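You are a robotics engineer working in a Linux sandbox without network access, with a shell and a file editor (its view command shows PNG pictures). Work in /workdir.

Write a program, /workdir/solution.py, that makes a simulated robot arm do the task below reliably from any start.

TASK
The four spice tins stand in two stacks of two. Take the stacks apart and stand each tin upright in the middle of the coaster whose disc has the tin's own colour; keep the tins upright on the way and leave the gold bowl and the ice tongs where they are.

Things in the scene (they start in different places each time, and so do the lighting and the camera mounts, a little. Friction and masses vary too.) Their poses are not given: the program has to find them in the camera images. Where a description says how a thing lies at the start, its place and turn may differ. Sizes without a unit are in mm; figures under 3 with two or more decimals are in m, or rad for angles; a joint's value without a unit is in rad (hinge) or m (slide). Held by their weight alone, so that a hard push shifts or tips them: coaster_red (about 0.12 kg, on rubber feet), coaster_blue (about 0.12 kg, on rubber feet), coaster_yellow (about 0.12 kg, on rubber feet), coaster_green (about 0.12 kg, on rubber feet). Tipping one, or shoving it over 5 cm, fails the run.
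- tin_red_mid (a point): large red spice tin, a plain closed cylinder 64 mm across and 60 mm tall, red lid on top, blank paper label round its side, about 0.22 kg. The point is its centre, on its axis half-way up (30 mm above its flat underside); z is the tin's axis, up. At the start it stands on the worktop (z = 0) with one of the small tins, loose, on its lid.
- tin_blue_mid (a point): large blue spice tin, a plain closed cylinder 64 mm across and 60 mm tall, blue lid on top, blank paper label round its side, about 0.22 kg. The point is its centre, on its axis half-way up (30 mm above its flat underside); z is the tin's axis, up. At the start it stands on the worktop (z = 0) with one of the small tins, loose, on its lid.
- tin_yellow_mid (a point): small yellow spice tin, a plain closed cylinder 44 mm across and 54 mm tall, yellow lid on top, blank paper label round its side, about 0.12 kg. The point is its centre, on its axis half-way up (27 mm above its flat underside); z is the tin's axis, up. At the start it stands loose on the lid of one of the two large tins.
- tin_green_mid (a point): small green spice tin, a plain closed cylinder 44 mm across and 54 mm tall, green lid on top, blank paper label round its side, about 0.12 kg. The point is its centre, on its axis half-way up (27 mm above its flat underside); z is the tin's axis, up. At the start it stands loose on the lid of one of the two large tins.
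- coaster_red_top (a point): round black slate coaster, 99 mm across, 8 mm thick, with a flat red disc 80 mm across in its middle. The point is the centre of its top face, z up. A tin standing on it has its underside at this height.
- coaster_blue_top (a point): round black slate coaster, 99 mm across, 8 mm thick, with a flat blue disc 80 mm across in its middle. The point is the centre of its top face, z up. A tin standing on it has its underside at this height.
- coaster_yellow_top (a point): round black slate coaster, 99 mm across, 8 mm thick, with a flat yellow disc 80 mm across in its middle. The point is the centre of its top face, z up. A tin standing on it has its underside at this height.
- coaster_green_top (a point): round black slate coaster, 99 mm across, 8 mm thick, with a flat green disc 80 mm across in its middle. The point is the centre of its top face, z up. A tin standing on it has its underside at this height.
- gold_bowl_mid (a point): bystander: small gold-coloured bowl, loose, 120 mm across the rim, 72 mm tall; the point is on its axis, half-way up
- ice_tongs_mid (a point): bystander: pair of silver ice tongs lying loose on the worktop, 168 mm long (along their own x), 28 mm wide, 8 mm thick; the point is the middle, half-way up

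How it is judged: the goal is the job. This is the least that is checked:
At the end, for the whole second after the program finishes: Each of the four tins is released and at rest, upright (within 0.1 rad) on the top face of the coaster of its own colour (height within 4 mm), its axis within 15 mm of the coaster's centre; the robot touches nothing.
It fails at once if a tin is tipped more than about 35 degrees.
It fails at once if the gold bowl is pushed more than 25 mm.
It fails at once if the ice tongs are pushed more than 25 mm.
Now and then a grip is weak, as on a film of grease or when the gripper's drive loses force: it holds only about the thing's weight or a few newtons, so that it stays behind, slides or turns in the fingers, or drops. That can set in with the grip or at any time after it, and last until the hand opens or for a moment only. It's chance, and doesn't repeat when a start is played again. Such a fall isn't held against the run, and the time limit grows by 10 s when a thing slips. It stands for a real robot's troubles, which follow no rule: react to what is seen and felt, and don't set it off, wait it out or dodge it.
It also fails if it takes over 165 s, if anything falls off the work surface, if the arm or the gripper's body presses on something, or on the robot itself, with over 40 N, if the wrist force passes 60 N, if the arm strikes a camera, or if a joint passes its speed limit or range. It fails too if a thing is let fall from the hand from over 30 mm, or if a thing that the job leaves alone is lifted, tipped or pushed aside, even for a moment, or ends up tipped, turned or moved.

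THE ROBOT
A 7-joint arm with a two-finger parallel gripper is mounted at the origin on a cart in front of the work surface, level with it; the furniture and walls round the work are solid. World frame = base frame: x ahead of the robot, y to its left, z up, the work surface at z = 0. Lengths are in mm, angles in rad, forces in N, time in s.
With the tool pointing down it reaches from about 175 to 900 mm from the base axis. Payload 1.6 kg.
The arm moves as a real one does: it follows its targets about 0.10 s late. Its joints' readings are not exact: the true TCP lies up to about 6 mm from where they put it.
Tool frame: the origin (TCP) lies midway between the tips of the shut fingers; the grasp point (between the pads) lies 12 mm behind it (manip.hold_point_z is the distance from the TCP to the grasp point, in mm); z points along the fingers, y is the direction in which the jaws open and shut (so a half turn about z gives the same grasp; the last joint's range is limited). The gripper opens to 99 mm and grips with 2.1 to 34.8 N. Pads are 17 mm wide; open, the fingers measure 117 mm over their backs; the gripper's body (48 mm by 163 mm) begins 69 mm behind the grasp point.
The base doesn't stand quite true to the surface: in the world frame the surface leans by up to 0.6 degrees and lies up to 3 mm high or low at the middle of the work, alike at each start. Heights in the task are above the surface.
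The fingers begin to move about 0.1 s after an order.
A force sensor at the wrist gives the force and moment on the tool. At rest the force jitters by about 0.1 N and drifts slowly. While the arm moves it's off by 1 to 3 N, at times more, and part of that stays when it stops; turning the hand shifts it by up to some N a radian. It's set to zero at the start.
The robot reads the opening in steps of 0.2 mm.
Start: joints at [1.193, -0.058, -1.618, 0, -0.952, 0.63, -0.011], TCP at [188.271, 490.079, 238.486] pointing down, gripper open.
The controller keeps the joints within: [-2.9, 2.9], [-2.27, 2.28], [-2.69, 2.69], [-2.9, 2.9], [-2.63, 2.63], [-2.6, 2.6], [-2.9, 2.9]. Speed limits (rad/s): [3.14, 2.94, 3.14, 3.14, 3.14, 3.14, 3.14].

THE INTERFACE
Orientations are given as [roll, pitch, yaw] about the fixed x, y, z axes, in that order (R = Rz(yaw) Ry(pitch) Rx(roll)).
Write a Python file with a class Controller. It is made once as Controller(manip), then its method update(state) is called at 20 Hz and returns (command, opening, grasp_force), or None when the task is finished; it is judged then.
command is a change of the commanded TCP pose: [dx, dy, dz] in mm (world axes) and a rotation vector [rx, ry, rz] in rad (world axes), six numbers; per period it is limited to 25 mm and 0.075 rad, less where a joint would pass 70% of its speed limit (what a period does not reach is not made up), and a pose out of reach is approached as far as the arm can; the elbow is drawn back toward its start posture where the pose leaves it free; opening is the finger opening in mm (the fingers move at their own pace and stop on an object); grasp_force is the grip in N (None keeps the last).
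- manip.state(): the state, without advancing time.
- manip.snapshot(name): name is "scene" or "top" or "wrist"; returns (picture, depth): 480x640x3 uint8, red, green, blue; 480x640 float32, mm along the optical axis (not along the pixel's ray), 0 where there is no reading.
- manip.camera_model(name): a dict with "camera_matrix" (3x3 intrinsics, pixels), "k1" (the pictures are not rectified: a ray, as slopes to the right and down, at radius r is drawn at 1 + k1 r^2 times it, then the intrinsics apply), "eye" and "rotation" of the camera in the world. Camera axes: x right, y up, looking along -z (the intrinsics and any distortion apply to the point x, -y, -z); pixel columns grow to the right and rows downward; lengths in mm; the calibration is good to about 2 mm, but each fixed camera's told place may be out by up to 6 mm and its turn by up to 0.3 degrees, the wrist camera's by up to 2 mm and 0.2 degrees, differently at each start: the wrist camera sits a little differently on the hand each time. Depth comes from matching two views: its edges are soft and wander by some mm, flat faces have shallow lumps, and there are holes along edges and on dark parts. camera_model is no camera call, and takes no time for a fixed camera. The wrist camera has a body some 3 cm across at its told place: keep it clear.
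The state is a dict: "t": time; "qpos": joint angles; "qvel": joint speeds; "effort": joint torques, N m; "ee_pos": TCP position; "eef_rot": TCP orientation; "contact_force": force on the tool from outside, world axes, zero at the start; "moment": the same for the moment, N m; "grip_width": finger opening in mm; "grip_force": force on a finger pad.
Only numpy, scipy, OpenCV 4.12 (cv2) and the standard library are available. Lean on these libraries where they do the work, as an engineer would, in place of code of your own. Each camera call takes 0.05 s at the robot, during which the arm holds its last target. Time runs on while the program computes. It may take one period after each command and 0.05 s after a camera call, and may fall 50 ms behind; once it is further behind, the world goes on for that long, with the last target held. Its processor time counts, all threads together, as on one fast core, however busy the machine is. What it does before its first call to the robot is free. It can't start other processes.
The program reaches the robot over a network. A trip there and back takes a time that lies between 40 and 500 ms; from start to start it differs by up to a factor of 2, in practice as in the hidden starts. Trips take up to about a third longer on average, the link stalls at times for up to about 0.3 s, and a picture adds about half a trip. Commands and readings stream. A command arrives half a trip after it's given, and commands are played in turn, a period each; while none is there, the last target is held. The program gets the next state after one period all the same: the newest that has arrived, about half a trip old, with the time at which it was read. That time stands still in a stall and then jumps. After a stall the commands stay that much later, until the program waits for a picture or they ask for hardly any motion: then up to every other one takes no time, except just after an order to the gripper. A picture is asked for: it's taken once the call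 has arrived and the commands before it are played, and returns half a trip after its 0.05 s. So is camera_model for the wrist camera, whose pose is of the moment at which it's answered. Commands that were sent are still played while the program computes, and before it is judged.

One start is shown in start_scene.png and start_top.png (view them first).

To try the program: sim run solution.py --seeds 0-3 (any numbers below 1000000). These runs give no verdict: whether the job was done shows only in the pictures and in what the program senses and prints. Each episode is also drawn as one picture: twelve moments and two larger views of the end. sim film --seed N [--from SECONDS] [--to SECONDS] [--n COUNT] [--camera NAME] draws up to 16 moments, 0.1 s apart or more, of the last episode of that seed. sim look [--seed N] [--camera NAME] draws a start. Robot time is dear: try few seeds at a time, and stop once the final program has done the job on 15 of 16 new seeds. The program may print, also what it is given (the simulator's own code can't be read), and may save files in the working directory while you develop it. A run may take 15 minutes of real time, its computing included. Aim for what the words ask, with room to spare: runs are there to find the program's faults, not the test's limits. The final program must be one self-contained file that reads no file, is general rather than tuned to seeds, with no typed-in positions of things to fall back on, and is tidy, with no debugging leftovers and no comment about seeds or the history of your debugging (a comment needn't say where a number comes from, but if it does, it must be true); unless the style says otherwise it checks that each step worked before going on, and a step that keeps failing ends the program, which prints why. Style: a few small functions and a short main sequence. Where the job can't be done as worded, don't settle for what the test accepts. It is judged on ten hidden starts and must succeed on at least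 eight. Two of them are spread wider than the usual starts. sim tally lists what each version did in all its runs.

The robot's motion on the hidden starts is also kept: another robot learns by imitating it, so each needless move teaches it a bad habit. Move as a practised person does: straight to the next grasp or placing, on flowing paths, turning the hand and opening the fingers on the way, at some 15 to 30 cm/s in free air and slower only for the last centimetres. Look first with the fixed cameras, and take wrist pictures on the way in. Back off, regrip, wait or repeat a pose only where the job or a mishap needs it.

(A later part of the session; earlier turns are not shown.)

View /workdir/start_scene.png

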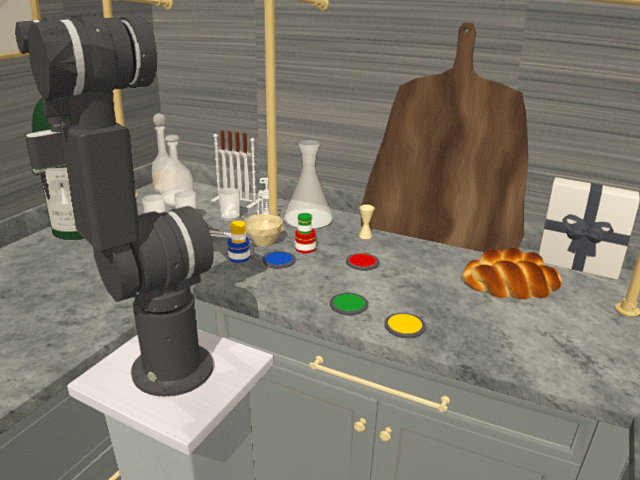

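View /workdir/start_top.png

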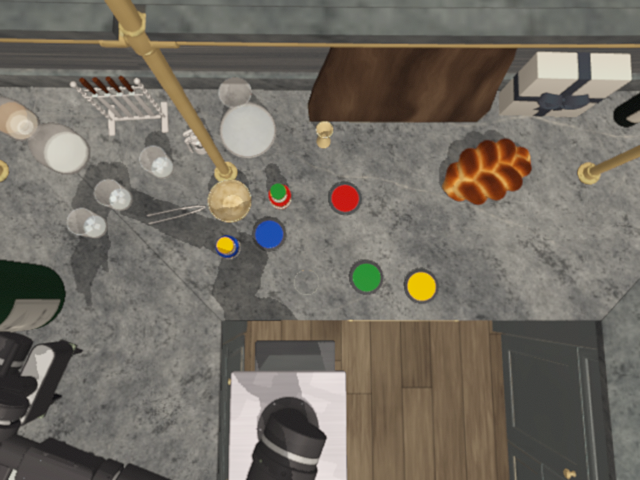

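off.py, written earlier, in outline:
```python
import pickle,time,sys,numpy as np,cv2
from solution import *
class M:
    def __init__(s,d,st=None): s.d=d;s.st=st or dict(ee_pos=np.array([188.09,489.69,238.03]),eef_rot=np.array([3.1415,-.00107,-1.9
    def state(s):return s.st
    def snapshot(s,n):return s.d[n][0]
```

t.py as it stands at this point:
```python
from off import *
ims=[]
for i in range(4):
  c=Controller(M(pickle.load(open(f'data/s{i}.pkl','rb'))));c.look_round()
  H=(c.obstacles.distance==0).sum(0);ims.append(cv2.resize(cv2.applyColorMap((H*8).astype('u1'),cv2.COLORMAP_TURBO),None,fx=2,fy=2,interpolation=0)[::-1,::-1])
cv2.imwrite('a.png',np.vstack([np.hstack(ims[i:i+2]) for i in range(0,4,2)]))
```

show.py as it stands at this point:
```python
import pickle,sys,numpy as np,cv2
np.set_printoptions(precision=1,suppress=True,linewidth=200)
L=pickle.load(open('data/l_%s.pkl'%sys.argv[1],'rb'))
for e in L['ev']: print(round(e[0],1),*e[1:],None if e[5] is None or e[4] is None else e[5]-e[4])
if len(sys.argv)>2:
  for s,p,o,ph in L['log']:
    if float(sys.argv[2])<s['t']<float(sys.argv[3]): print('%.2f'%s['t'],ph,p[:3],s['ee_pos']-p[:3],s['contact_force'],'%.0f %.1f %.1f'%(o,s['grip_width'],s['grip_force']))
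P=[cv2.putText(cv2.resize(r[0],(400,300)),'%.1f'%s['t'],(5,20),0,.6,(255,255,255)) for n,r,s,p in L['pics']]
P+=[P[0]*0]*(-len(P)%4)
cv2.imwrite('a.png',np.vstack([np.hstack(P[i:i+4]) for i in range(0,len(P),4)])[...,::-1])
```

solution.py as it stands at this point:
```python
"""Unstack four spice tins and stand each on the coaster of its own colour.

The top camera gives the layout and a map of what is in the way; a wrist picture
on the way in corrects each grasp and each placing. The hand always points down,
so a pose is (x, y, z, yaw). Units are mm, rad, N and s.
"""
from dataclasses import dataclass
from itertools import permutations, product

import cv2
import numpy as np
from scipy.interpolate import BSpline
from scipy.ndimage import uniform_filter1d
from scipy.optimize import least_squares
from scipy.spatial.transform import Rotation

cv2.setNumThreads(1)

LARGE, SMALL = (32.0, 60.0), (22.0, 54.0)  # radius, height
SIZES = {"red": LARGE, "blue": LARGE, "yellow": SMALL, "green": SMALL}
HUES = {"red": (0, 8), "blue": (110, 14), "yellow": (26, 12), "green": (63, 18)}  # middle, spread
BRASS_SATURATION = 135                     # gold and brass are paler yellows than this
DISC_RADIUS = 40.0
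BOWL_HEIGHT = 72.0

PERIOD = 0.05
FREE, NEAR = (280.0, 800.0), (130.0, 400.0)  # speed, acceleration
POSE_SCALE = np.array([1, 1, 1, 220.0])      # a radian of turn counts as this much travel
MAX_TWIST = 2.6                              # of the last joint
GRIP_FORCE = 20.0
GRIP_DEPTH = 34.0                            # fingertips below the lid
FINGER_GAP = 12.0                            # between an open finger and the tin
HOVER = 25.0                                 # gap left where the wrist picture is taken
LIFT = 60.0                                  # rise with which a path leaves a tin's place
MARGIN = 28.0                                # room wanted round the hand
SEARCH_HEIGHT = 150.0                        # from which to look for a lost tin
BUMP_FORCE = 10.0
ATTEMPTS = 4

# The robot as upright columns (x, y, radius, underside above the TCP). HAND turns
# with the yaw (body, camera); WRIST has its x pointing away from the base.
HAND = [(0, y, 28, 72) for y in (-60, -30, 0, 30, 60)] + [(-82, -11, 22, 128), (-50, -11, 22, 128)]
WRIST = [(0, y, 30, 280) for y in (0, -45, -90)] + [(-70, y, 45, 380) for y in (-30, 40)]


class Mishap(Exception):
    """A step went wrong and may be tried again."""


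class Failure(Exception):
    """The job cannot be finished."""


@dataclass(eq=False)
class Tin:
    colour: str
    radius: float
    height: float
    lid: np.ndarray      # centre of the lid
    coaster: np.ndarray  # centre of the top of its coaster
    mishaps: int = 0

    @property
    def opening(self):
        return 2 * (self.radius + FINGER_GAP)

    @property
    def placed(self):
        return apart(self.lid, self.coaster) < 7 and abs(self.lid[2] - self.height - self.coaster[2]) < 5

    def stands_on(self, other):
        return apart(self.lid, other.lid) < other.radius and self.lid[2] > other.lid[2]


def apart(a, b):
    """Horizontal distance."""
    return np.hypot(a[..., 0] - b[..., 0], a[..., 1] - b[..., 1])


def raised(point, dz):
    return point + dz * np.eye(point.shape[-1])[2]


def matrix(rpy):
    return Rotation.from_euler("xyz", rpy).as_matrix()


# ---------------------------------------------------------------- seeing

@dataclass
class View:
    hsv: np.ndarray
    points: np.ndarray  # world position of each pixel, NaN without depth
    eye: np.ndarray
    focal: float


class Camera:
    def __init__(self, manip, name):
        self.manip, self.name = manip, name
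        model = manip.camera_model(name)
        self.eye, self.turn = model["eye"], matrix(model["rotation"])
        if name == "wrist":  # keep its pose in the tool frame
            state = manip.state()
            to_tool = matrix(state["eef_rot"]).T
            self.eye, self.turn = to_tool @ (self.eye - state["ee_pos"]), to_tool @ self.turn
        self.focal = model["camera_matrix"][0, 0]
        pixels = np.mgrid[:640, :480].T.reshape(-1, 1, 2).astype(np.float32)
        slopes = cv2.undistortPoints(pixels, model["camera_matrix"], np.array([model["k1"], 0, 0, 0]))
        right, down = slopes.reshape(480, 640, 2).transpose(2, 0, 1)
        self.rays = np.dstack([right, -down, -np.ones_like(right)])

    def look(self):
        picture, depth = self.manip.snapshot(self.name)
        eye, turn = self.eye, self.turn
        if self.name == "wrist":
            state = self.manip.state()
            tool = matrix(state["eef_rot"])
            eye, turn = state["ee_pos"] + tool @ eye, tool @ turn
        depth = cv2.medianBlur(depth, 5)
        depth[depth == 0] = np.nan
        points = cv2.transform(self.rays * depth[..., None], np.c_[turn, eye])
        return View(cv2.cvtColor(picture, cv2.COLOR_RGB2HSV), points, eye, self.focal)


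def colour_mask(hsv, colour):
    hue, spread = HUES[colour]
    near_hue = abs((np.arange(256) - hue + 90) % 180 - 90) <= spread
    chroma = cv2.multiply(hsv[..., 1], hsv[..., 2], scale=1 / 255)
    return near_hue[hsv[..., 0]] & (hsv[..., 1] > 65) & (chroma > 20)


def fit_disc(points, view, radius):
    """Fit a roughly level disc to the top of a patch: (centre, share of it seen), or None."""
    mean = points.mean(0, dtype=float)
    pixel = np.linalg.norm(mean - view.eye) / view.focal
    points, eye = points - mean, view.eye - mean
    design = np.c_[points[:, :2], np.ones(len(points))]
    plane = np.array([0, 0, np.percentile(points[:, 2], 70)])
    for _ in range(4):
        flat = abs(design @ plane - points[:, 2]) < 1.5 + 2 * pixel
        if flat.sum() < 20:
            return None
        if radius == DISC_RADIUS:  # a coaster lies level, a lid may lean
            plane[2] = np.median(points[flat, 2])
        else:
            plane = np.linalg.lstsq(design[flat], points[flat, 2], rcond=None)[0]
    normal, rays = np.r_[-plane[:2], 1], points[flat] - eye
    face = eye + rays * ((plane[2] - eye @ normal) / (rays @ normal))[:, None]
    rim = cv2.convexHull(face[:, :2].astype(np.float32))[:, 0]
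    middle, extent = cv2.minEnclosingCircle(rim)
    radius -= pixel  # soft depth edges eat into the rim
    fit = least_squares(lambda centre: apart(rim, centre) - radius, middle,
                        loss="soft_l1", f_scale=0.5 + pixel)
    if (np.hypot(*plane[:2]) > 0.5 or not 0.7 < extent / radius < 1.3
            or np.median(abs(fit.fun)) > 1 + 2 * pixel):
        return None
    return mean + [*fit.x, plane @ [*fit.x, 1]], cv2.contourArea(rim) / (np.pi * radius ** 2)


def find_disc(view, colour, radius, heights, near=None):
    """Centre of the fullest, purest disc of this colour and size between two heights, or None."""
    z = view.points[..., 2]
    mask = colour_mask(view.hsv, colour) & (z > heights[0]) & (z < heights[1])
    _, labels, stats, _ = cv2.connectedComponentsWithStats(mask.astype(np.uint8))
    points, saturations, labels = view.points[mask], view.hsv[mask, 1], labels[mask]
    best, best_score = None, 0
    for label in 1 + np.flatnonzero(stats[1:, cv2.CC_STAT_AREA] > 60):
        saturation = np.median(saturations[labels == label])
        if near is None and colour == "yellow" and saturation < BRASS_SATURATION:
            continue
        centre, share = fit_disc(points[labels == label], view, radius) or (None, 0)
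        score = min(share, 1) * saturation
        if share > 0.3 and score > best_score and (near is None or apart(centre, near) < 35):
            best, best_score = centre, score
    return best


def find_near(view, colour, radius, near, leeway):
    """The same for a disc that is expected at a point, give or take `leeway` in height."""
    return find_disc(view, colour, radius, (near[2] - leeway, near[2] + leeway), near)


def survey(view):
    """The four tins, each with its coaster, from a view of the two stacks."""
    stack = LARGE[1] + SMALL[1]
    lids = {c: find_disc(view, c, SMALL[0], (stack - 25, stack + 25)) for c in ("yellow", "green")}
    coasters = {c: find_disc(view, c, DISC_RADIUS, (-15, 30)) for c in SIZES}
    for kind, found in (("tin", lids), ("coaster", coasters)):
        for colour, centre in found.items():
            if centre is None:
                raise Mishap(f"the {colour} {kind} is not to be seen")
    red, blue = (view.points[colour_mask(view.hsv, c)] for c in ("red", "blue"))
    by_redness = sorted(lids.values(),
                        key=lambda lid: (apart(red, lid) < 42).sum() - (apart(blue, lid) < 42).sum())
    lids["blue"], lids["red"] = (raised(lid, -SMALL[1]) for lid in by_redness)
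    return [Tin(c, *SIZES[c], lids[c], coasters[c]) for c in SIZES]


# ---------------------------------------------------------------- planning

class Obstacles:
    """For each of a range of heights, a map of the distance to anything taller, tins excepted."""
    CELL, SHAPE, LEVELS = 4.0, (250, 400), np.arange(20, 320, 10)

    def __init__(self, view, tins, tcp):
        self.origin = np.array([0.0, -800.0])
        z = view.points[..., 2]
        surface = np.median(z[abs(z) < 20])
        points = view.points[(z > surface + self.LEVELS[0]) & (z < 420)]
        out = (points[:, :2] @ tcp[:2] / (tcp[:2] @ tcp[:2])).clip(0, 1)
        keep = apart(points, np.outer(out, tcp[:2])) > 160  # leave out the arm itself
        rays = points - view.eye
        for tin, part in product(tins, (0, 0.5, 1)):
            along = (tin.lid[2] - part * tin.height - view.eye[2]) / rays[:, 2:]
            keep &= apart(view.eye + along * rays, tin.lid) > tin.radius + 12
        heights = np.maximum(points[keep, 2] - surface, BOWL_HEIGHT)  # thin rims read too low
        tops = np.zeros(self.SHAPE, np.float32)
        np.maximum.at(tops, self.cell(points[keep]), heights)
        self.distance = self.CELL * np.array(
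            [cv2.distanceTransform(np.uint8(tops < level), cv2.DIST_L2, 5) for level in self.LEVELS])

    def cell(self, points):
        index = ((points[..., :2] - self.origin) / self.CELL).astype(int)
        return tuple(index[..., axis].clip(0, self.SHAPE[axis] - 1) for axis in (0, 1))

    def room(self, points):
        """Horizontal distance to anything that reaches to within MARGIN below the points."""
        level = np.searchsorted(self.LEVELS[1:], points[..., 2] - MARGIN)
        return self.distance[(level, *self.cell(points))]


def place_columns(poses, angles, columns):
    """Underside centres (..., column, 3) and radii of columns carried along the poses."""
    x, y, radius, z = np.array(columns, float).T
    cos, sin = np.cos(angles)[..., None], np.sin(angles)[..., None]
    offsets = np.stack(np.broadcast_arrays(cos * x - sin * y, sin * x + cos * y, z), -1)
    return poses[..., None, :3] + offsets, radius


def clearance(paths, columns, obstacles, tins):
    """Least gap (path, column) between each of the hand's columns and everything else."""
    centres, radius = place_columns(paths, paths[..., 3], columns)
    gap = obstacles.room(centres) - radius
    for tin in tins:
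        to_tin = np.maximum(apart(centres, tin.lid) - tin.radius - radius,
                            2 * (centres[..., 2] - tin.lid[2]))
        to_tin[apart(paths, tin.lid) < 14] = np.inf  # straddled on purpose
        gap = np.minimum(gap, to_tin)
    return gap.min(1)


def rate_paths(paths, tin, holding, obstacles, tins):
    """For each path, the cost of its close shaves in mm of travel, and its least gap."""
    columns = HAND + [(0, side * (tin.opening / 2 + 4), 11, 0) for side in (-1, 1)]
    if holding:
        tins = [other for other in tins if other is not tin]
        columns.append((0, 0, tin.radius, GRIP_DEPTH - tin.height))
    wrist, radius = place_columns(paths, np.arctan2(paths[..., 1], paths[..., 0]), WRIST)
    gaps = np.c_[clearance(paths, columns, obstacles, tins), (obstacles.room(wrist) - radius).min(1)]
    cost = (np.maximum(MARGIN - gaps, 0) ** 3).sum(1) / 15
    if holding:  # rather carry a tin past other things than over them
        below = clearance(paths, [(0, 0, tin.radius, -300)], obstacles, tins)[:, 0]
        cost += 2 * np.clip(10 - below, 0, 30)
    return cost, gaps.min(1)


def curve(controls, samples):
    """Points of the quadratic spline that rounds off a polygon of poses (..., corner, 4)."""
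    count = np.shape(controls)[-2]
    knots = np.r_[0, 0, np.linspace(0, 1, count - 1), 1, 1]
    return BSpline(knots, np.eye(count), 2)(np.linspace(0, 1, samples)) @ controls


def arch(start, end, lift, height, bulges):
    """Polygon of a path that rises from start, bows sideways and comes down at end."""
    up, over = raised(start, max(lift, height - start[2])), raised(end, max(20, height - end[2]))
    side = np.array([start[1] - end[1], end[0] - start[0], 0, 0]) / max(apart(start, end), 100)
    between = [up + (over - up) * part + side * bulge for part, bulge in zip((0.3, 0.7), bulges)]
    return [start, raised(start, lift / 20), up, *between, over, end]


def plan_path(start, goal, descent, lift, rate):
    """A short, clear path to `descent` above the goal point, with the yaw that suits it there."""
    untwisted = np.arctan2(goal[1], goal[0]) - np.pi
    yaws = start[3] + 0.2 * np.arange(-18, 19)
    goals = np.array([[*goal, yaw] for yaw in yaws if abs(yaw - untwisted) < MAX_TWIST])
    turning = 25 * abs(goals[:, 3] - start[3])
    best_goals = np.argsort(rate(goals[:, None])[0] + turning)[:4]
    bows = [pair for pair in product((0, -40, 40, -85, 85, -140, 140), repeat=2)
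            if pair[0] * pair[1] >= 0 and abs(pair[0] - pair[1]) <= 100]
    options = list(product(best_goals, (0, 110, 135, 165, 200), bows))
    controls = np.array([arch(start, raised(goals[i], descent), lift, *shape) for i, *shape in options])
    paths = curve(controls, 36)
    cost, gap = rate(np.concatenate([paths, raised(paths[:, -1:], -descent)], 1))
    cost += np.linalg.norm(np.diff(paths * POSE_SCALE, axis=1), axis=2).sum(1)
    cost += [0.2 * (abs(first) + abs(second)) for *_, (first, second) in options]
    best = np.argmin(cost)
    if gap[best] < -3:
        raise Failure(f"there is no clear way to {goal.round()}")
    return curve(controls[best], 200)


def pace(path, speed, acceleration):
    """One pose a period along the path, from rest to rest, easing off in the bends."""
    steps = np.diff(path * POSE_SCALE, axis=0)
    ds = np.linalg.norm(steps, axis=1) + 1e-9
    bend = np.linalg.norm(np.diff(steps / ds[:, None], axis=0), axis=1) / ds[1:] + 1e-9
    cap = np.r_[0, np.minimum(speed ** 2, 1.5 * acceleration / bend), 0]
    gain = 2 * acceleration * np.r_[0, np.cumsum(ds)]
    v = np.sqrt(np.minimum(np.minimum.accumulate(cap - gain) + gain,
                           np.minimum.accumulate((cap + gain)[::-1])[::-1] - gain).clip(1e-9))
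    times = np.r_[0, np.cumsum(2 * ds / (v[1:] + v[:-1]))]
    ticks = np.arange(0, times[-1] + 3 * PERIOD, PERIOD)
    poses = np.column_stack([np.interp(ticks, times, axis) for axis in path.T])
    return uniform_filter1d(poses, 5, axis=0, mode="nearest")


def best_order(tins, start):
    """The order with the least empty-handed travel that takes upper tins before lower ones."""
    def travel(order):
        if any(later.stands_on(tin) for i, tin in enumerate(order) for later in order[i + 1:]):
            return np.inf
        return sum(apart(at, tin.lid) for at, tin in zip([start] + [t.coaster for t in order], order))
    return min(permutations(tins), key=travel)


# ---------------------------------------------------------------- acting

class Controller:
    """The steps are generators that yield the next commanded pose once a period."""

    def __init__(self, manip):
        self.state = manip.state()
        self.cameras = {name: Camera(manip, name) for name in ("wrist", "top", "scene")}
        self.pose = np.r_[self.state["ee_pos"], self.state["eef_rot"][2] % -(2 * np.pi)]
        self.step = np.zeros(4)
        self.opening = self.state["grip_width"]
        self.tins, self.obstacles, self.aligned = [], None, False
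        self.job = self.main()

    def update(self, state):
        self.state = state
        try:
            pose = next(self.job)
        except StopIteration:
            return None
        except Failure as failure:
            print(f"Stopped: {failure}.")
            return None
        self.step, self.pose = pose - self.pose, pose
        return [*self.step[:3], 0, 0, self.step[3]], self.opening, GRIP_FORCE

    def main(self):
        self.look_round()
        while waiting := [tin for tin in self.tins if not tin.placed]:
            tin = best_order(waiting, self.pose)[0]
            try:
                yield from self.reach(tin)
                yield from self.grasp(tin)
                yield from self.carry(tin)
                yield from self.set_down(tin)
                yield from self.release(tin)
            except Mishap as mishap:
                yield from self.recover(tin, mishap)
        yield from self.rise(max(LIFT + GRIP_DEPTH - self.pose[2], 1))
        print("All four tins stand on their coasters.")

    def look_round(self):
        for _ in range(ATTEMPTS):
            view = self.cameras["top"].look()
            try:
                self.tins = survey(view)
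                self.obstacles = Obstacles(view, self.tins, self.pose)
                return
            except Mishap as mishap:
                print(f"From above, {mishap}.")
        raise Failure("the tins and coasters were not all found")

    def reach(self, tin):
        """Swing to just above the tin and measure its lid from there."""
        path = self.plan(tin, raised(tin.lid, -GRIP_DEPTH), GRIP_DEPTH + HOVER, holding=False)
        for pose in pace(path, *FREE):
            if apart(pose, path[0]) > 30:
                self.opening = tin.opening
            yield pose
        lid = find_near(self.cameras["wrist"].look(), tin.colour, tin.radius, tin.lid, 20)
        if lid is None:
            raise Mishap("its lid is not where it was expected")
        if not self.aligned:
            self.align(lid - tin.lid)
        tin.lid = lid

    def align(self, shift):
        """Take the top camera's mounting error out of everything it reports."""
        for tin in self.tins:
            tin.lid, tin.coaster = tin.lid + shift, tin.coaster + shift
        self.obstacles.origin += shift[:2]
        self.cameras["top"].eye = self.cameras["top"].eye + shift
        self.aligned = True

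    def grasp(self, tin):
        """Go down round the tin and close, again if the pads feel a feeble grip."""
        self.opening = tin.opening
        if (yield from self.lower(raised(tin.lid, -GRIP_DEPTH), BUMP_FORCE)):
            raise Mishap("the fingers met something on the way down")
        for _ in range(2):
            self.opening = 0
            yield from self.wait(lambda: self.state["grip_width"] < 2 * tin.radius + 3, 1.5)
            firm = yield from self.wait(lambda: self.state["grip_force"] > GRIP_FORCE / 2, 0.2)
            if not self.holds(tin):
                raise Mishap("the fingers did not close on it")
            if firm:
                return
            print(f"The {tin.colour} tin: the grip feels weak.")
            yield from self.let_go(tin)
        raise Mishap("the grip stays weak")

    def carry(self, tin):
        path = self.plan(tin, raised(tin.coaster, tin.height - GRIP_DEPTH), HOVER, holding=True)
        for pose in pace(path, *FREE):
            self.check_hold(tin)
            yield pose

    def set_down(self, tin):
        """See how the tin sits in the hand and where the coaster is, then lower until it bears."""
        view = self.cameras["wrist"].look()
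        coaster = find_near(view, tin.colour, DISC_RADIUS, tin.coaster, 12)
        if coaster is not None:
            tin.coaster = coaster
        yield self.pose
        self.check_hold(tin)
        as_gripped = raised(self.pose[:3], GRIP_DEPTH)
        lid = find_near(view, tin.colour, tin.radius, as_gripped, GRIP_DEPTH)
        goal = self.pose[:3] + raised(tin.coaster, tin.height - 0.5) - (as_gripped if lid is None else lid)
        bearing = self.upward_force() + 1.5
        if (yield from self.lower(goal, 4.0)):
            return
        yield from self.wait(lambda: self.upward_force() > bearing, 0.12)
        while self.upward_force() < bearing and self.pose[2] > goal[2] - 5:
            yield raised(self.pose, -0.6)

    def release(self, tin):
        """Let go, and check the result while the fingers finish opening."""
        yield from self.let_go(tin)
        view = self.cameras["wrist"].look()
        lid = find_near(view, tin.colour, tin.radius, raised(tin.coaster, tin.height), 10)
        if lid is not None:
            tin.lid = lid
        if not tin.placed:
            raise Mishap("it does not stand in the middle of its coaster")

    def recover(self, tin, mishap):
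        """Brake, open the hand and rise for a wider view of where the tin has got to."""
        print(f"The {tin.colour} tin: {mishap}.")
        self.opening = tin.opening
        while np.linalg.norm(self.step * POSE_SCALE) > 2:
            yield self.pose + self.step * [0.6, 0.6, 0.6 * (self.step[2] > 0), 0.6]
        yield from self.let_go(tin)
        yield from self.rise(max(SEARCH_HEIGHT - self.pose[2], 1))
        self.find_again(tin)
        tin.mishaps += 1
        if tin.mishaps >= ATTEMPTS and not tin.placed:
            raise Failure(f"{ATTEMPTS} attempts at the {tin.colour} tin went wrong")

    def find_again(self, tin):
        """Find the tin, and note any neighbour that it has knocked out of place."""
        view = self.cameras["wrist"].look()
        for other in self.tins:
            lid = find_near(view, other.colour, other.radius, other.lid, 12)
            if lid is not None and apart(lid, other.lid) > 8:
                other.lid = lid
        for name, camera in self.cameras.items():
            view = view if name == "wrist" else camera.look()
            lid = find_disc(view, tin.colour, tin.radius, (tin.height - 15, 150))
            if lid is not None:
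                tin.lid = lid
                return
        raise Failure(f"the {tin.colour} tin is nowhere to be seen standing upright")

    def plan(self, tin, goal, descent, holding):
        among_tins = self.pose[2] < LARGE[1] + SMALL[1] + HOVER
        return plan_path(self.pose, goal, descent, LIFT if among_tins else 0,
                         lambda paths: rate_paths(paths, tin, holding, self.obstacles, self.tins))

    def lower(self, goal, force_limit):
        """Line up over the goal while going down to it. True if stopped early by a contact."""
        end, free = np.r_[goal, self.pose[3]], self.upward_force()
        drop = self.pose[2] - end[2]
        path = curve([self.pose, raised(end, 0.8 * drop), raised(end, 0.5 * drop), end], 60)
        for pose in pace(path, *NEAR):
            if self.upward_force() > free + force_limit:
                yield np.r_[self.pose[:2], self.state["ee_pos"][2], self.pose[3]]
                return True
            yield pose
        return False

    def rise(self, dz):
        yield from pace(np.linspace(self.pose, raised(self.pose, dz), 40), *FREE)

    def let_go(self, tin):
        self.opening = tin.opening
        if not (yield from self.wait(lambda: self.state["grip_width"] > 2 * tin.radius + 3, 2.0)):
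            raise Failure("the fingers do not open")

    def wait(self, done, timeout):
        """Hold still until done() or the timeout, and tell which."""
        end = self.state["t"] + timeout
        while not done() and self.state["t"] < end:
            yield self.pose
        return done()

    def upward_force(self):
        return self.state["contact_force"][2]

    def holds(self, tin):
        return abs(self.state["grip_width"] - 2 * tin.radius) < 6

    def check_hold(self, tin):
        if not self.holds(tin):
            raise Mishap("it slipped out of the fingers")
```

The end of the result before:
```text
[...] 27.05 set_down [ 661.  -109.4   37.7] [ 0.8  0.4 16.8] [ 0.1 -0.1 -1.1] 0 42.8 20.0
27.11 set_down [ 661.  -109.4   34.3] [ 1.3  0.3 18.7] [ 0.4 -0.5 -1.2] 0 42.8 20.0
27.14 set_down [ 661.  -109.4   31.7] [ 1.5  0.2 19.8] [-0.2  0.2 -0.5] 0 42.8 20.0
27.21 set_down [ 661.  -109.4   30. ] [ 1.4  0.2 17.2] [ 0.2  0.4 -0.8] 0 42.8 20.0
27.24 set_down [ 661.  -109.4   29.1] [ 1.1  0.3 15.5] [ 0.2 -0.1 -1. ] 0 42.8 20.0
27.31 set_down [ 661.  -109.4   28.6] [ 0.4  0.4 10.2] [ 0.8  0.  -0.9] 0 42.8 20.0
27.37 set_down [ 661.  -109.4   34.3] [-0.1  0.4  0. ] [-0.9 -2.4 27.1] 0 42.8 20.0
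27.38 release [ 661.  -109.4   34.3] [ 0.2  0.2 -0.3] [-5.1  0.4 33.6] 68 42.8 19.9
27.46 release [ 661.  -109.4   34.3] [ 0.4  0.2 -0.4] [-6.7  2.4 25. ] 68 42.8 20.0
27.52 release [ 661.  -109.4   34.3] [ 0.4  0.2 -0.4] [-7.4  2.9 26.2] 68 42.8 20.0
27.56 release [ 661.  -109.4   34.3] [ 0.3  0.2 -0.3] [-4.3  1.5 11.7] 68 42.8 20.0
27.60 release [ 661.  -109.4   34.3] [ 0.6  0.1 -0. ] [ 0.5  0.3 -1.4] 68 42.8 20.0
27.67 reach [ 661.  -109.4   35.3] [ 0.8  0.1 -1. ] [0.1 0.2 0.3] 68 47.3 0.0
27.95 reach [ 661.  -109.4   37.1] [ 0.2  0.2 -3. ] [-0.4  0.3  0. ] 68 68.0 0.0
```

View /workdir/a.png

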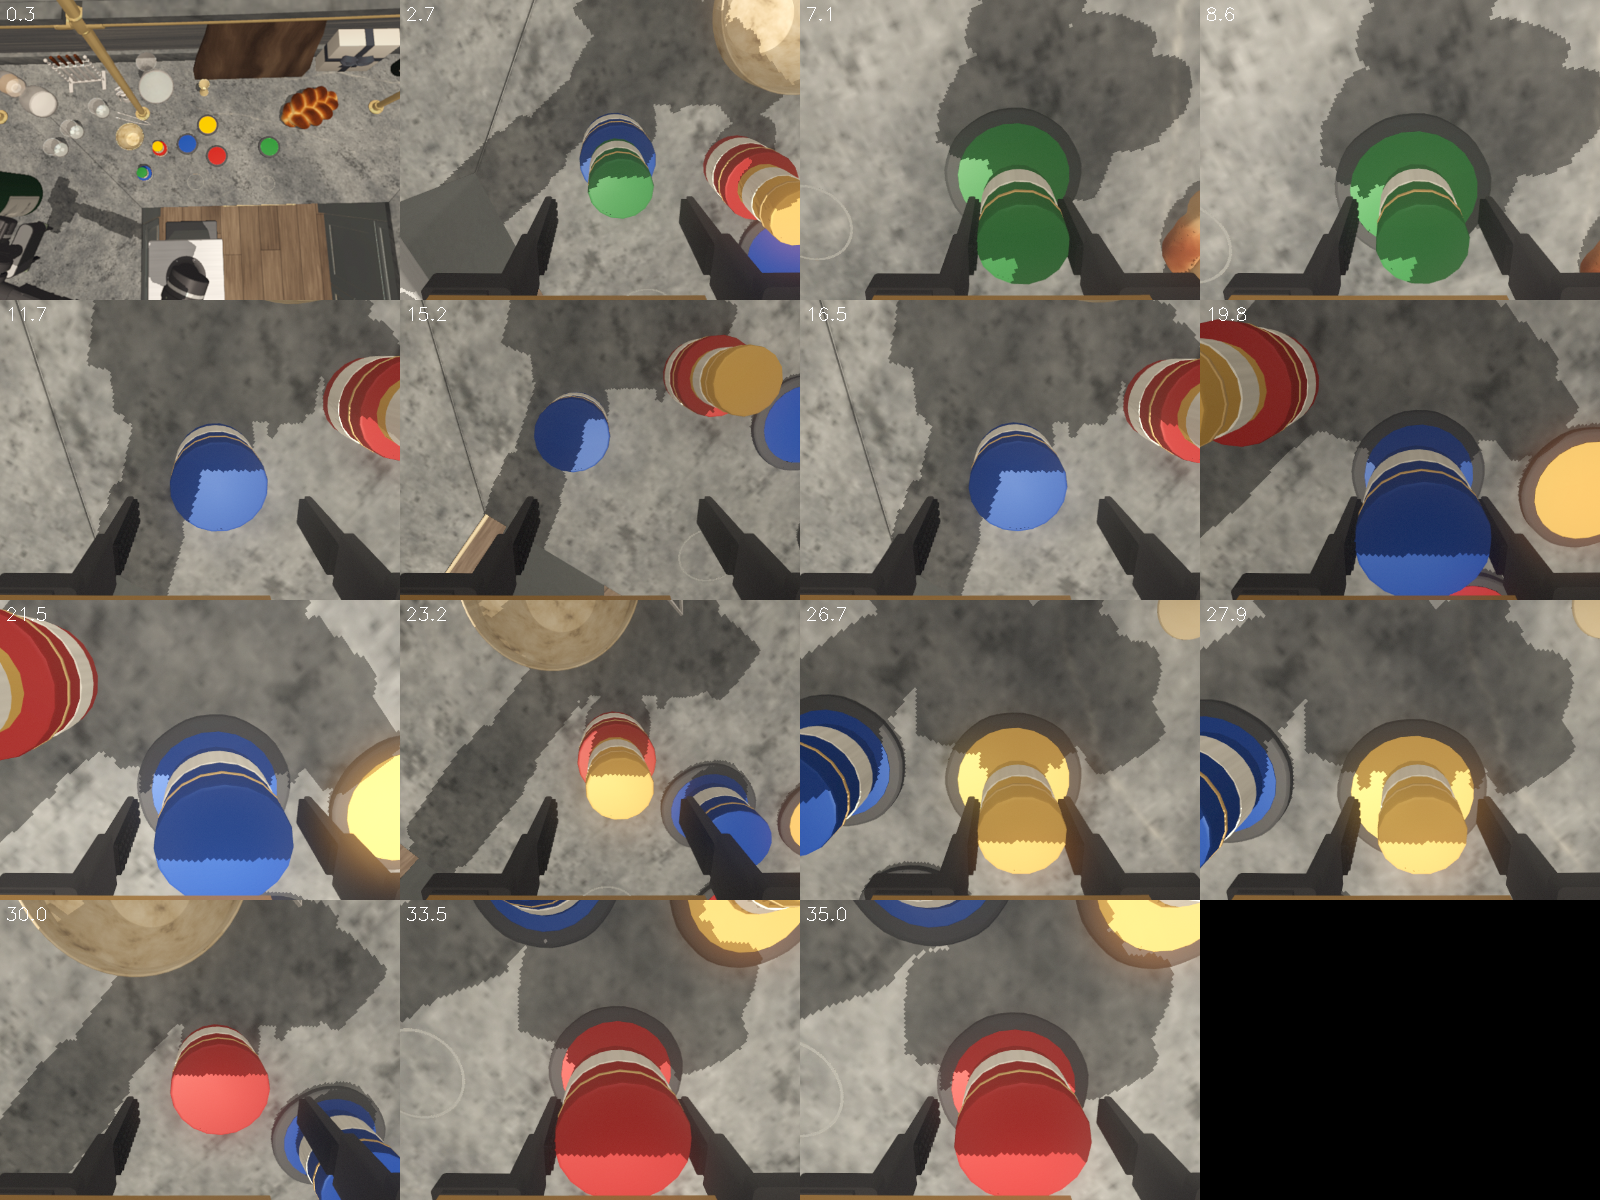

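```bash
cd /workdir; cat > rep.py <<'E'
from off import *
import solution,glob
def views(k):
  L=pickle.load(open(f'data/l_{k}.pkl','rb'))
  m=M({'wrist':[None,L['wrist']]});c=Camera(m,'wrist')
  for n,r,s,p in L['pics']:
    if n=='wrist': m.d['wrist'][0]=r;m.st=s;yield s,p,c.look(),r,L
E
cat > t.py <<'E'
from rep import *
src=open('solution.py').read().replace("    if (np.hypot(*plane[:2]) > 0.5","    print(mean,len(points),flat.sum(),plane,extent,middle,fit.x,fit.fun)\n    if (np.hypot(*plane[:2]) > 0.5")
exec(src,solution.__dict__)
for s,p,v,r,L in views(353837): print(round(s['t'],2),s['ee_pos']-p[:3])
for s,p,v,r,L in views(329804):
  print(round(s['t'],2),s['ee_pos']-p[:3])
  if 26<s['t']<27:
    solution.find_near(v,'yellow',40.,np.array([661,-109.4,9]),12);solution.find_near(v,'yellow',22,np.array([661,-109.4,88]),34)
    cv2.imwrite('a.png',np.vstack([np.hstack([r[0][...,::-1],cv2.applyColorMap(np.nan_to_num(v.points[...,2]*2).clip(0,255).astype('u1'),cv2.COLORMAP_TURBO)]),np.hstack([r[0][...,::-1]*colour_mask(v.hsv,'yellow')[...,None],cv2.applyColorMap(v.hsv[...,1],cv2.COLORMAP_TURBO)])]))
for s,p,o,ph in L['log']:
    if 24<s['t']<26.2: print('%.2f'%s['t'],ph,s['ee_pos'],s['contact_force'],'%.0f %.1f %.1f'%(o,s['grip_width'],s['grip_force']))
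E
python3 t.py
```

View /workdir/a.png

```text
2.7 [-0.   0.1  1.1]
7.67 [0.4 0.9 0.3]
8.87 [ 0.5 -0.2  0.7]
11.0 [-0.2  0.4  0. ]
15.06 [0.9 1.1 1.5]
16.34 [ 0.3 -0.1  0.5]
18.98 [-0.3  0.4  0.2]
22.16 [-0.1  0.8  0.6]
23.55 [0.6 0.2 0.3]
26.58 [-0.2  0.   0.7]
30.52 [0.5 0.8 1.6]
31.75 [0.7 0.2 0.5]
2.67 [-0.4  0.2  0.4]
7.14 [-0.4  0.4  1.3]
8.57 [0.2 0.3 0.4]
11.74 [0.2 0.2 1.1]
15.16 [0.1 0.3 0.4]
16.5 [0.3 0.6 0.8]
19.76 [-0.1  0.   1.7]
21.46 [0.6 0.3 0.5]
23.18 [-0.7  0.1 -0.9]
26.72 [0.2 0.9 1.2]
[801.9 -97.7   9.1] 3451 723 [0. 0. 5.] 12.232463836669922 (2.893132209777832, -0.9823956489562988) [38.1  2.2] [-5.8 -2.6 -1.9 -0.7  0.5  0.6  0.7  0.8  1.1  1.3  1.2  1.2  1.2  1.1 -0.4 -1.3 -1.5 -1.6 -3.1]
[668.5 -96.9   7.7] 14129 13616 [ 0.   0.  -0.1] 46.435874938964844 (-6.57035493850708, -10.601634979248047) [-5.9 -7.6] [ 4.   0.2 -6.2 -6.2 -1.3  1.   2.3  2.3  2.7  3.9  4.3  4.5  2.5  3.1  3.4  5.3  8.6  9.3  9.1  4.9  5.7  5.7  5.5  5.3]
[ 687.9 -148.     5.6] 92 91 [0.  0.  0.2] 8.765958786010742 (-0.25824594497680664, 0.16637873649597168) [-26.9  28.4] [ 0.4 -0.  -0.5 -1.  -1.5 -0.6  0.   0.5  0.7  0.4  0.4  0.4]
[596.8 -29.9  54.6] 324 324 [-0.  0. -0.] 25.597776412963867 (-8.624858856201172, 3.8440542221069336) [-14.1   7.7] [ 5.7  5.4  5.3  2.5  0.  -0.  -0.  -0.6 -1.1 -1.3 -0.6 -0.6 -0.4 -0.4  0.1  0.5  0.9  2.2  2.7  4.   4. ]
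[ 662.3 -104.8   78.5] 20837 14700 [-0.  -0.   2.7] 29.13668441772461 (3.0595014095306396, 1.4639033079147339) [-2.  -3.6] [ 8.2  8.  -0.   0.   0.1  0.3  0.3  0.3  0.3  0.1  0.  -0.1  0.   7.7  7.9  8.3  8.2  0.2 -0.   0.3  0.2  0.4  0.3  0.3  0.3  0.5  0.5  0.3  0.4  0.2  8.7]
[ 686.4 -121.6   87.4] 76 49 [2.  1.6 0.9] 4.235688209533691 (-0.048101313412189484, -0.704525351524353) [20.8 -5.2] [-1.7 -1.1 -0.9  0.9  1.9  1.5  0.5  0.1 -0.9]
27.87 [ 0.3  0.2 -0.2]
30.02 [ 0.  -0.4 -0.7]
33.53 [-0.1  1.   0.8]
34.95 [0.8 0.  0.9]
24.05 grasp [544.8 105.7  85.2] [ 0.2  0.6 -0.8] 68 68.0 0.0
24.08 grasp [544.8 105.7  83.2] [ 0.5  0.6 -0.2] 68 68.0 0.0
24.12 grasp [544.9 105.7  81.7] [ 0.   0.3 -0.9] 0 68.0 0.0
24.17 grasp [545.2 105.7  80.2] [-0.5  0.4 -0.9] 0 68.0 0.0
24.25 grasp [545.6 105.8  79.3] [ 0.1  0.5 -0.5] 0 68.0 0.0
24.30 grasp [545.9 105.8  79.3] [-0.2 -0.2 -0.4] 0 68.0 0.0
24.35 grasp [546.  105.8  79.3] [-0.4  0.  -0.3] 0 68.0 0.0
24.38 grasp [546.1 105.8  79.4] [-0.3  0.1 -0.1] 0 67.6 0.0
24.43 grasp [546.1 105.8  79.3] [-0.2  0.2 -0.2] 0 58.9 0.0
24.49 grasp [546.  105.8  79.3] [-0.5  0.2 -0.3] 0 45.3 0.0
24.54 carry [546.  105.8  79.3] [-0.6  0.9  0.8] 0 42.4 20.0
24.60 carry [546.  105.8  79.3] [-0.7  0.6  0.4] 0 42.4 20.0
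24.65 carry [546.  105.8  79.3] [-0.6  0.6  0.9] 0 42.4 20.0
24.69 carry [546.  105.8  79.3] [-0.9  0.7  0.9] 0 42.4 20.0
24.73 carry [546.  105.8  79.3] [-0.7  0.4 -0.3] 0 42.4 20.0
24.79 carry [546.  105.8  79.6] [ 0.4  0.5 -1.1] 0 42.4 20.0
24.84 carry [545.3 105.6  80.5] [ 0.1  0.2 -1.9] 0 42.4 20.0
24.88 carry [544.6 105.5  82.3] [-0.1  0.3 -1.5] 0 42.4 20.0
24.94 carry [544.2 105.4  87.1] [ 0.8  0.5 -2. ] 0 42.4 20.0
24.99 carry [544.4 105.4  93.6] [ 0.7  1.2 -1.1] 0 42.4 20.0
25.02 carry [544.9 105.2  98.8] [ 0.5  1.  -2.3] 0 42.4 20.0
25.09 carry [546.5 104.2 110.7] [ 0.4  1.  -1.8] 0 42.4 20.0
25.14 carry [548.5 102.3 119.6] [-0.3 -0.4 -0.5] 0 42.4 20.0
25.19 carry [551.2  98.8 127.2] [-0.4  1.2 -0.9] 0 42.4 20.0
25.24 carry [554.7  93.3 132.7] [-0.8  1.5 -1.4] 0 42.4 20.0
25.29 carry [558.8  85.7 135.8] [ 0.7  1.2 -0.9] 0 42.4 20.0
25.34 carry [563.2  76.3 136.6] [ 0.5 -0.1 -1. ] 0 42.4 20.0
25.38 carry [567.5  67.4 136.1] [-0.8 -0.8 -2.4] 0 42.4 20.0
25.38 carry [567.5  67.4 136.1] [-0.8 -0.8 -2.4] 0 42.4 20.0
25.38 carry [567.5  67.4 136.1] [-0.8 -0.8 -2.4] 0 42.4 20.0
25.54 carry [586.   30.8 130. ] [ 1.1 -1.8 -1.5] 0 42.4 20.0
25.59 carry [588.6  25.1 127.9] [ 0.7 -0.8 -2.1] 0 42.4 20.0
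25.65 carry [589.9  20.5 126.6] [-1.9  2.  -1.4] 0 42.4 20.0
25.69 carry [593.2  14.4 126.5] [-1.3  1.7 -0.8] 0 42.4 20.0
25.74 carry [599.8   4.1 126.5] [-0.7  0.8 -0.4] 0 42.4 20.0
25.77 carry [604.7  -3.8 126.1] [-0.3  1.5 -1.4] 0 42.4 20.0
25.84 carry [614.1 -20.3 124.2] [-1.2  0.5 -0.7] 0 42.4 20.0
25.89 carry [620.7 -32.8 122.1] [-0.1  0.1 -1.6] 0 42.4 16.0
25.95 carry [628.1 -47.1 119.6] [-0.2  0.4 -1.5] 0 42.8 9.9
25.99 carry [633.3 -57.  117.8] [-1.2  0.3 -2.2] 0 42.8 20.0
26.05 carry [640.3 -70.  115.1] [-0.4 -0.7 -1.5] 0 42.8 20.0
26.09 carry [645.1 -78.4 112.5] [ 0.  -1.  -0.7] 0 42.8 20.0
26.14 carry [650.2 -87.3 108.3] [ 0.   0.  -0.3] 0 42.8 20.0
26.18 carry [653.5 -93.5 103.5] [ 0.2  0.4 -0.8] 0 42.8 20.0
```

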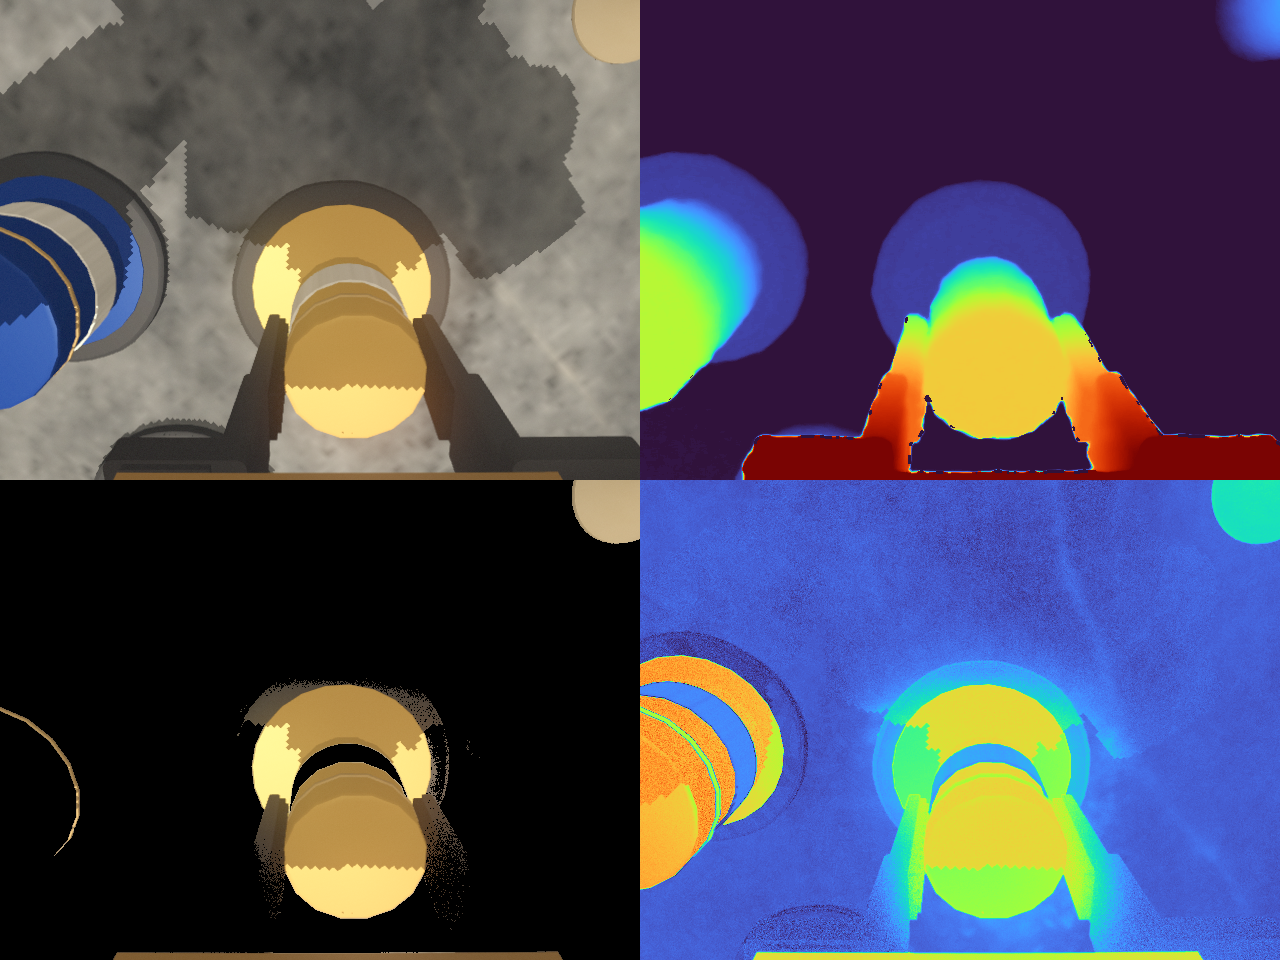

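```bash
cd /workdir; cat > ed.py <<'E'
s=open('solution.py').read()
def rep(a,b):
    global s
    assert s.count(a)==1,a
    s=s.replace(a,b)
def between(a,b,new):
    global s
    i=s.index(a);j=s.index(b,i);s=s[:i]+new+s[j:]
def save(): open('solution.py','w').write(s)
E
python3 - <<'E'
from ed import *
between('HUES =','DISC_RADIUS =','''# Hue, its spread and the least chroma, which is higher for the warm colours because
# glare tints dark neighbours orange.
PAINTS = {"red": (0, 8, 48), "blue": (110, 14, 22), "yellow": (26, 12, 62), "green": (63, 18, 20)}
BRASS_SATURATION = 135  # gold and brass are paler yellows than this
''')
rep('hue, spread = HUES[colour]','hue, spread, least_chroma = PAINTS[colour]');rep('chroma > 20','chroma > least_chroma')
rep('''cv2.connectedComponentsWithStats(mask.astype(np.uint8))''','''cv2.connectedComponentsWithStats(cv2.medianBlur(np.uint8(mask), 3))''')
rep('GRIP_FORCE = 20.0','GRIP_FORCE = 16.0')
rep('''        return apart(self.lid, self.coaster) < 7 and abs(self.lid[2] - self.height - self.coaster[2]) < 5''','''        return np.linalg.norm(self.lid - raised(self.coaster, self.height)) < 8''')
rep('FREE, NEAR = (280.0, 800.0), (130.0, 400.0)  # speed, acceleration','FREE, NEAR, GROPING = (280, 800), (130, 400), (30, 400)  # speed, acceleration')
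rep('''    cost, gap = rate(np.concatenate([paths, raised''','''    under_way = paths[:, 7:]  # the first fifth only rises from where the hand is
    cost, gap = rate(np.concatenate([under_way, raised''')
rep('''LIFT = 60.0                                  # rise with which a path leaves a tin's place
''','')
rep('SEARCH_HEIGHT = 150.0','SEARCH_HEIGHT = 180.0')
rep('self.rise(max(LIFT + GRIP_DEPTH - self.pose[2], 1))','self.rise(self.lift_needed())')
rep('raised(tin.lid, -GRIP_DEPTH), BUMP_FORCE)','raised(tin.lid, -GRIP_DEPTH), NEAR, BUMP_FORCE)')
rep('self.lower(goal, 4.0)','self.lower(goal, GROPING if lid is None else NEAR, TOUCH_FORCE, held=tin)')
rep('BUMP_FORCE = 10.0','TOUCH_FORCE, BUMP_FORCE = 4.0, 10.0')
between('    def recover(','    def let_go','''    def recover(self, tin, mishap):
        """Brake, open the hand and see where the tin has got to."""
        print(f"The {tin.colour} tin: {mishap}.")
        self.opening = tin.opening
        while np.linalg.norm(self.step * POSE_SCALE) > 1:
            yield self.pose + self.step * [0.6, 0.6, 0.6 * (self.step[2] > 0), 0.6]
        yield from self.let_go(tin)
        if not self.find_again(tin, "wrist"):
            yield from self.rise(SEARCH_HEIGHT - self.pose[2])
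            if not any(self.find_again(tin, name) for name in self.cameras):
                raise Failure(f"the {tin.colour} tin is nowhere to be seen standing upright")
        tin.mishaps += 1
        if tin.mishaps >= ATTEMPTS and not tin.placed:
            raise Failure(f"{ATTEMPTS} attempts at the {tin.colour} tin went wrong")

    def find_again(self, tin, camera):
        """Look for the tin, and note any other that it has knocked out of place."""
        view = self.cameras[camera].look()
        for other in self.tins if camera == "wrist" else ():
            lid = find_near(view, other.colour, other.radius, other.lid, 12)
            if lid is not None and apart(lid, other.lid) > 8:
                other.lid = lid
        lid = find_disc(view, tin.colour, tin.radius, (tin.height - 15, 150))
        if lid is not None:
            tin.lid = lid
        return lid is not None

    def plan(self, tin, goal, descent, holding):
        return plan_path(self.pose, goal, descent, self.lift_needed(),
                         lambda paths: rate_paths(paths, tin, holding, self.obstacles, self.tins))

    def lift_needed(self):
        """The rise that takes the fingertips clear above the tins at the hand."""
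        return max([0] + [tin.lid[2] + HOVER - self.pose[2]
                          for tin in self.tins if apart(tin.lid, self.pose) < tin.opening])

    def lower(self, goal, tempo, force_limit, held=None):
        """Line up over the goal while going down to it. True if stopped early by a contact."""
        end, free = np.r_[goal, self.pose[3]], self.upward_force()
        drop = self.pose[2] - end[2]
        path = curve([self.pose, raised(end, 0.8 * drop), raised(end, 0.5 * drop), end], 60)
        for pose in pace(path, *tempo):
            if held:
                self.check_hold(held)
            if self.upward_force() > free + force_limit:
                yield np.r_[self.pose[:2], self.state["ee_pos"][2], self.pose[3]]
                return True
            yield pose
        return False

    def rise(self, dz):
        if dz > 0:
            yield from pace(np.linspace(self.pose, raised(self.pose, dz), 40), *FREE)

''')
rep('''        yield self.pose
        self.check_hold(tin)
        as_gripped''','''        as_gripped''')
rep('''    def plan(self''','''    def look(self, camera):
        view = self.cameras[camera].look()
        self.state = self.manip.state()
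        return view

    def plan(self''')
rep('''        self.state = manip.state()
        self.cameras''','''        self.manip, self.state = manip, manip.state()
        self.cameras''')
import ed
ed.s=ed.s.replace('self.cameras["wrist"].look()','self.look("wrist")').replace('self.cameras["top"].look()','self.look("top")')
rep('''        view = self.cameras[camera].look()
        for other''','''        view = self.look(camera)
        for other''')
save()
E
cat > t.py <<'E'
from rep import *
for f in glob.glob('data/l_*'):
  for s,p,v,r,L in views(f[7:-4]):
    for t,ph,c,rad,near,old in L['ev']:
      if -.75<t-s['t']<.1 and near is not None and ph!='recover':
        new=find_near(v,c,rad,near,12 if rad==40 else 25)
        if new is None or old is None or np.linalg.norm(new-old)>1: print(f,t,ph,c,rad,old,new)
        if new is not None and ph=='reach':
          k=(apart(v.points,new)<rad-3)&(abs(v.points[...,2]-new[2])<3);h=v.hsv[k].astype(float)
          print('      ',c,np.percentile(h[:,1],[5,50]),np.percentile(h[:,1]*h[:,2]/255,[5,50]),np.percentile(h[:,0],[5,95]))
E
python3 t.py | sort
```

```text
       blue [114. 129.] [69.9 96.1] [110. 112.]
       blue [114. 131.] [68.2 95.8] [110. 113.]
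       blue [155. 177.] [84. 87.] [109. 111.]
       blue [156. 166.] [77.1 84. ] [111. 112.]
       blue [159. 171.] [79.1 85.1] [111. 113.]
       blue [161. 172.] [79.9 85.1] [110. 112.]
       blue [164. 183.] [58. 62.] [110. 112.]
       blue [171. 180.] [105.2 107.9] [111. 112.]
       blue [181. 185.] [117.1 119.1] [111. 111.]
       green [ 94. 106.] [43.9 70.7] [58. 62.]
       green [109. 132.] [52.9 55.1] [59. 62.]
       green [113. 121.] [43.1 46.1] [60. 63.]
       green [116. 124.] [48.  50.2] [58. 61.]
       green [120. 127.] [42.9 45.1] [57. 61.]
       green [124. 134.] [37.9 40. ] [60. 64.]
       green [125. 130.] [64.2 65.8] [61. 63.]
       green [128. 131.] [74.9 77. ] [61. 62.]
       red [141. 155.] [101.9 142.2] [1. 2.]
       red [163. 184.] [111.2 114.7] [1. 2.]
       red [170. 176.] [ 95.2 116. ] [1. 2.]
       red [170. 183.] [102.9 107.2] [0. 1.]
       red [174. 183.] [101.9 104.2] [1. 2.]
       red [177. 183.] [122.8 124.8] [0. 1.]
       red [177. 185.] [ 96.9 101. ] [0. 2.]
       red [178. 180.] [145.8 147.4] [0. 1.]
       yellow [109. 119.] [109. 115.] [19. 26.]
       yellow [118. 153.] [104.1 112.3] [19. 29.]
       yellow [128. 155.] [112.7 114.1] [19. 26.]
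       yellow [128. 156.] [117.8 119.1] [19. 22.]
       yellow [139. 140.] [135.7 136.7] [20. 21.]
       yellow [139. 140.] [136.3 137.3] [20. 21.]
       yellow [147. 150.] [121.9 123.2] [20. 20.]
       yellow [147. 152.] [103.  105.8] [19. 20.]
       yellow [161. 165.] [92.8 94. ] [19. 19.]
data/l_329804.pkl 26.375 set_down yellow 40.0 None [ 656.9 -111.2    7.7]
data/l_329804.pkl 26.7583 set_down yellow 22.0 None [ 660.3 -108.6   81.2]
```

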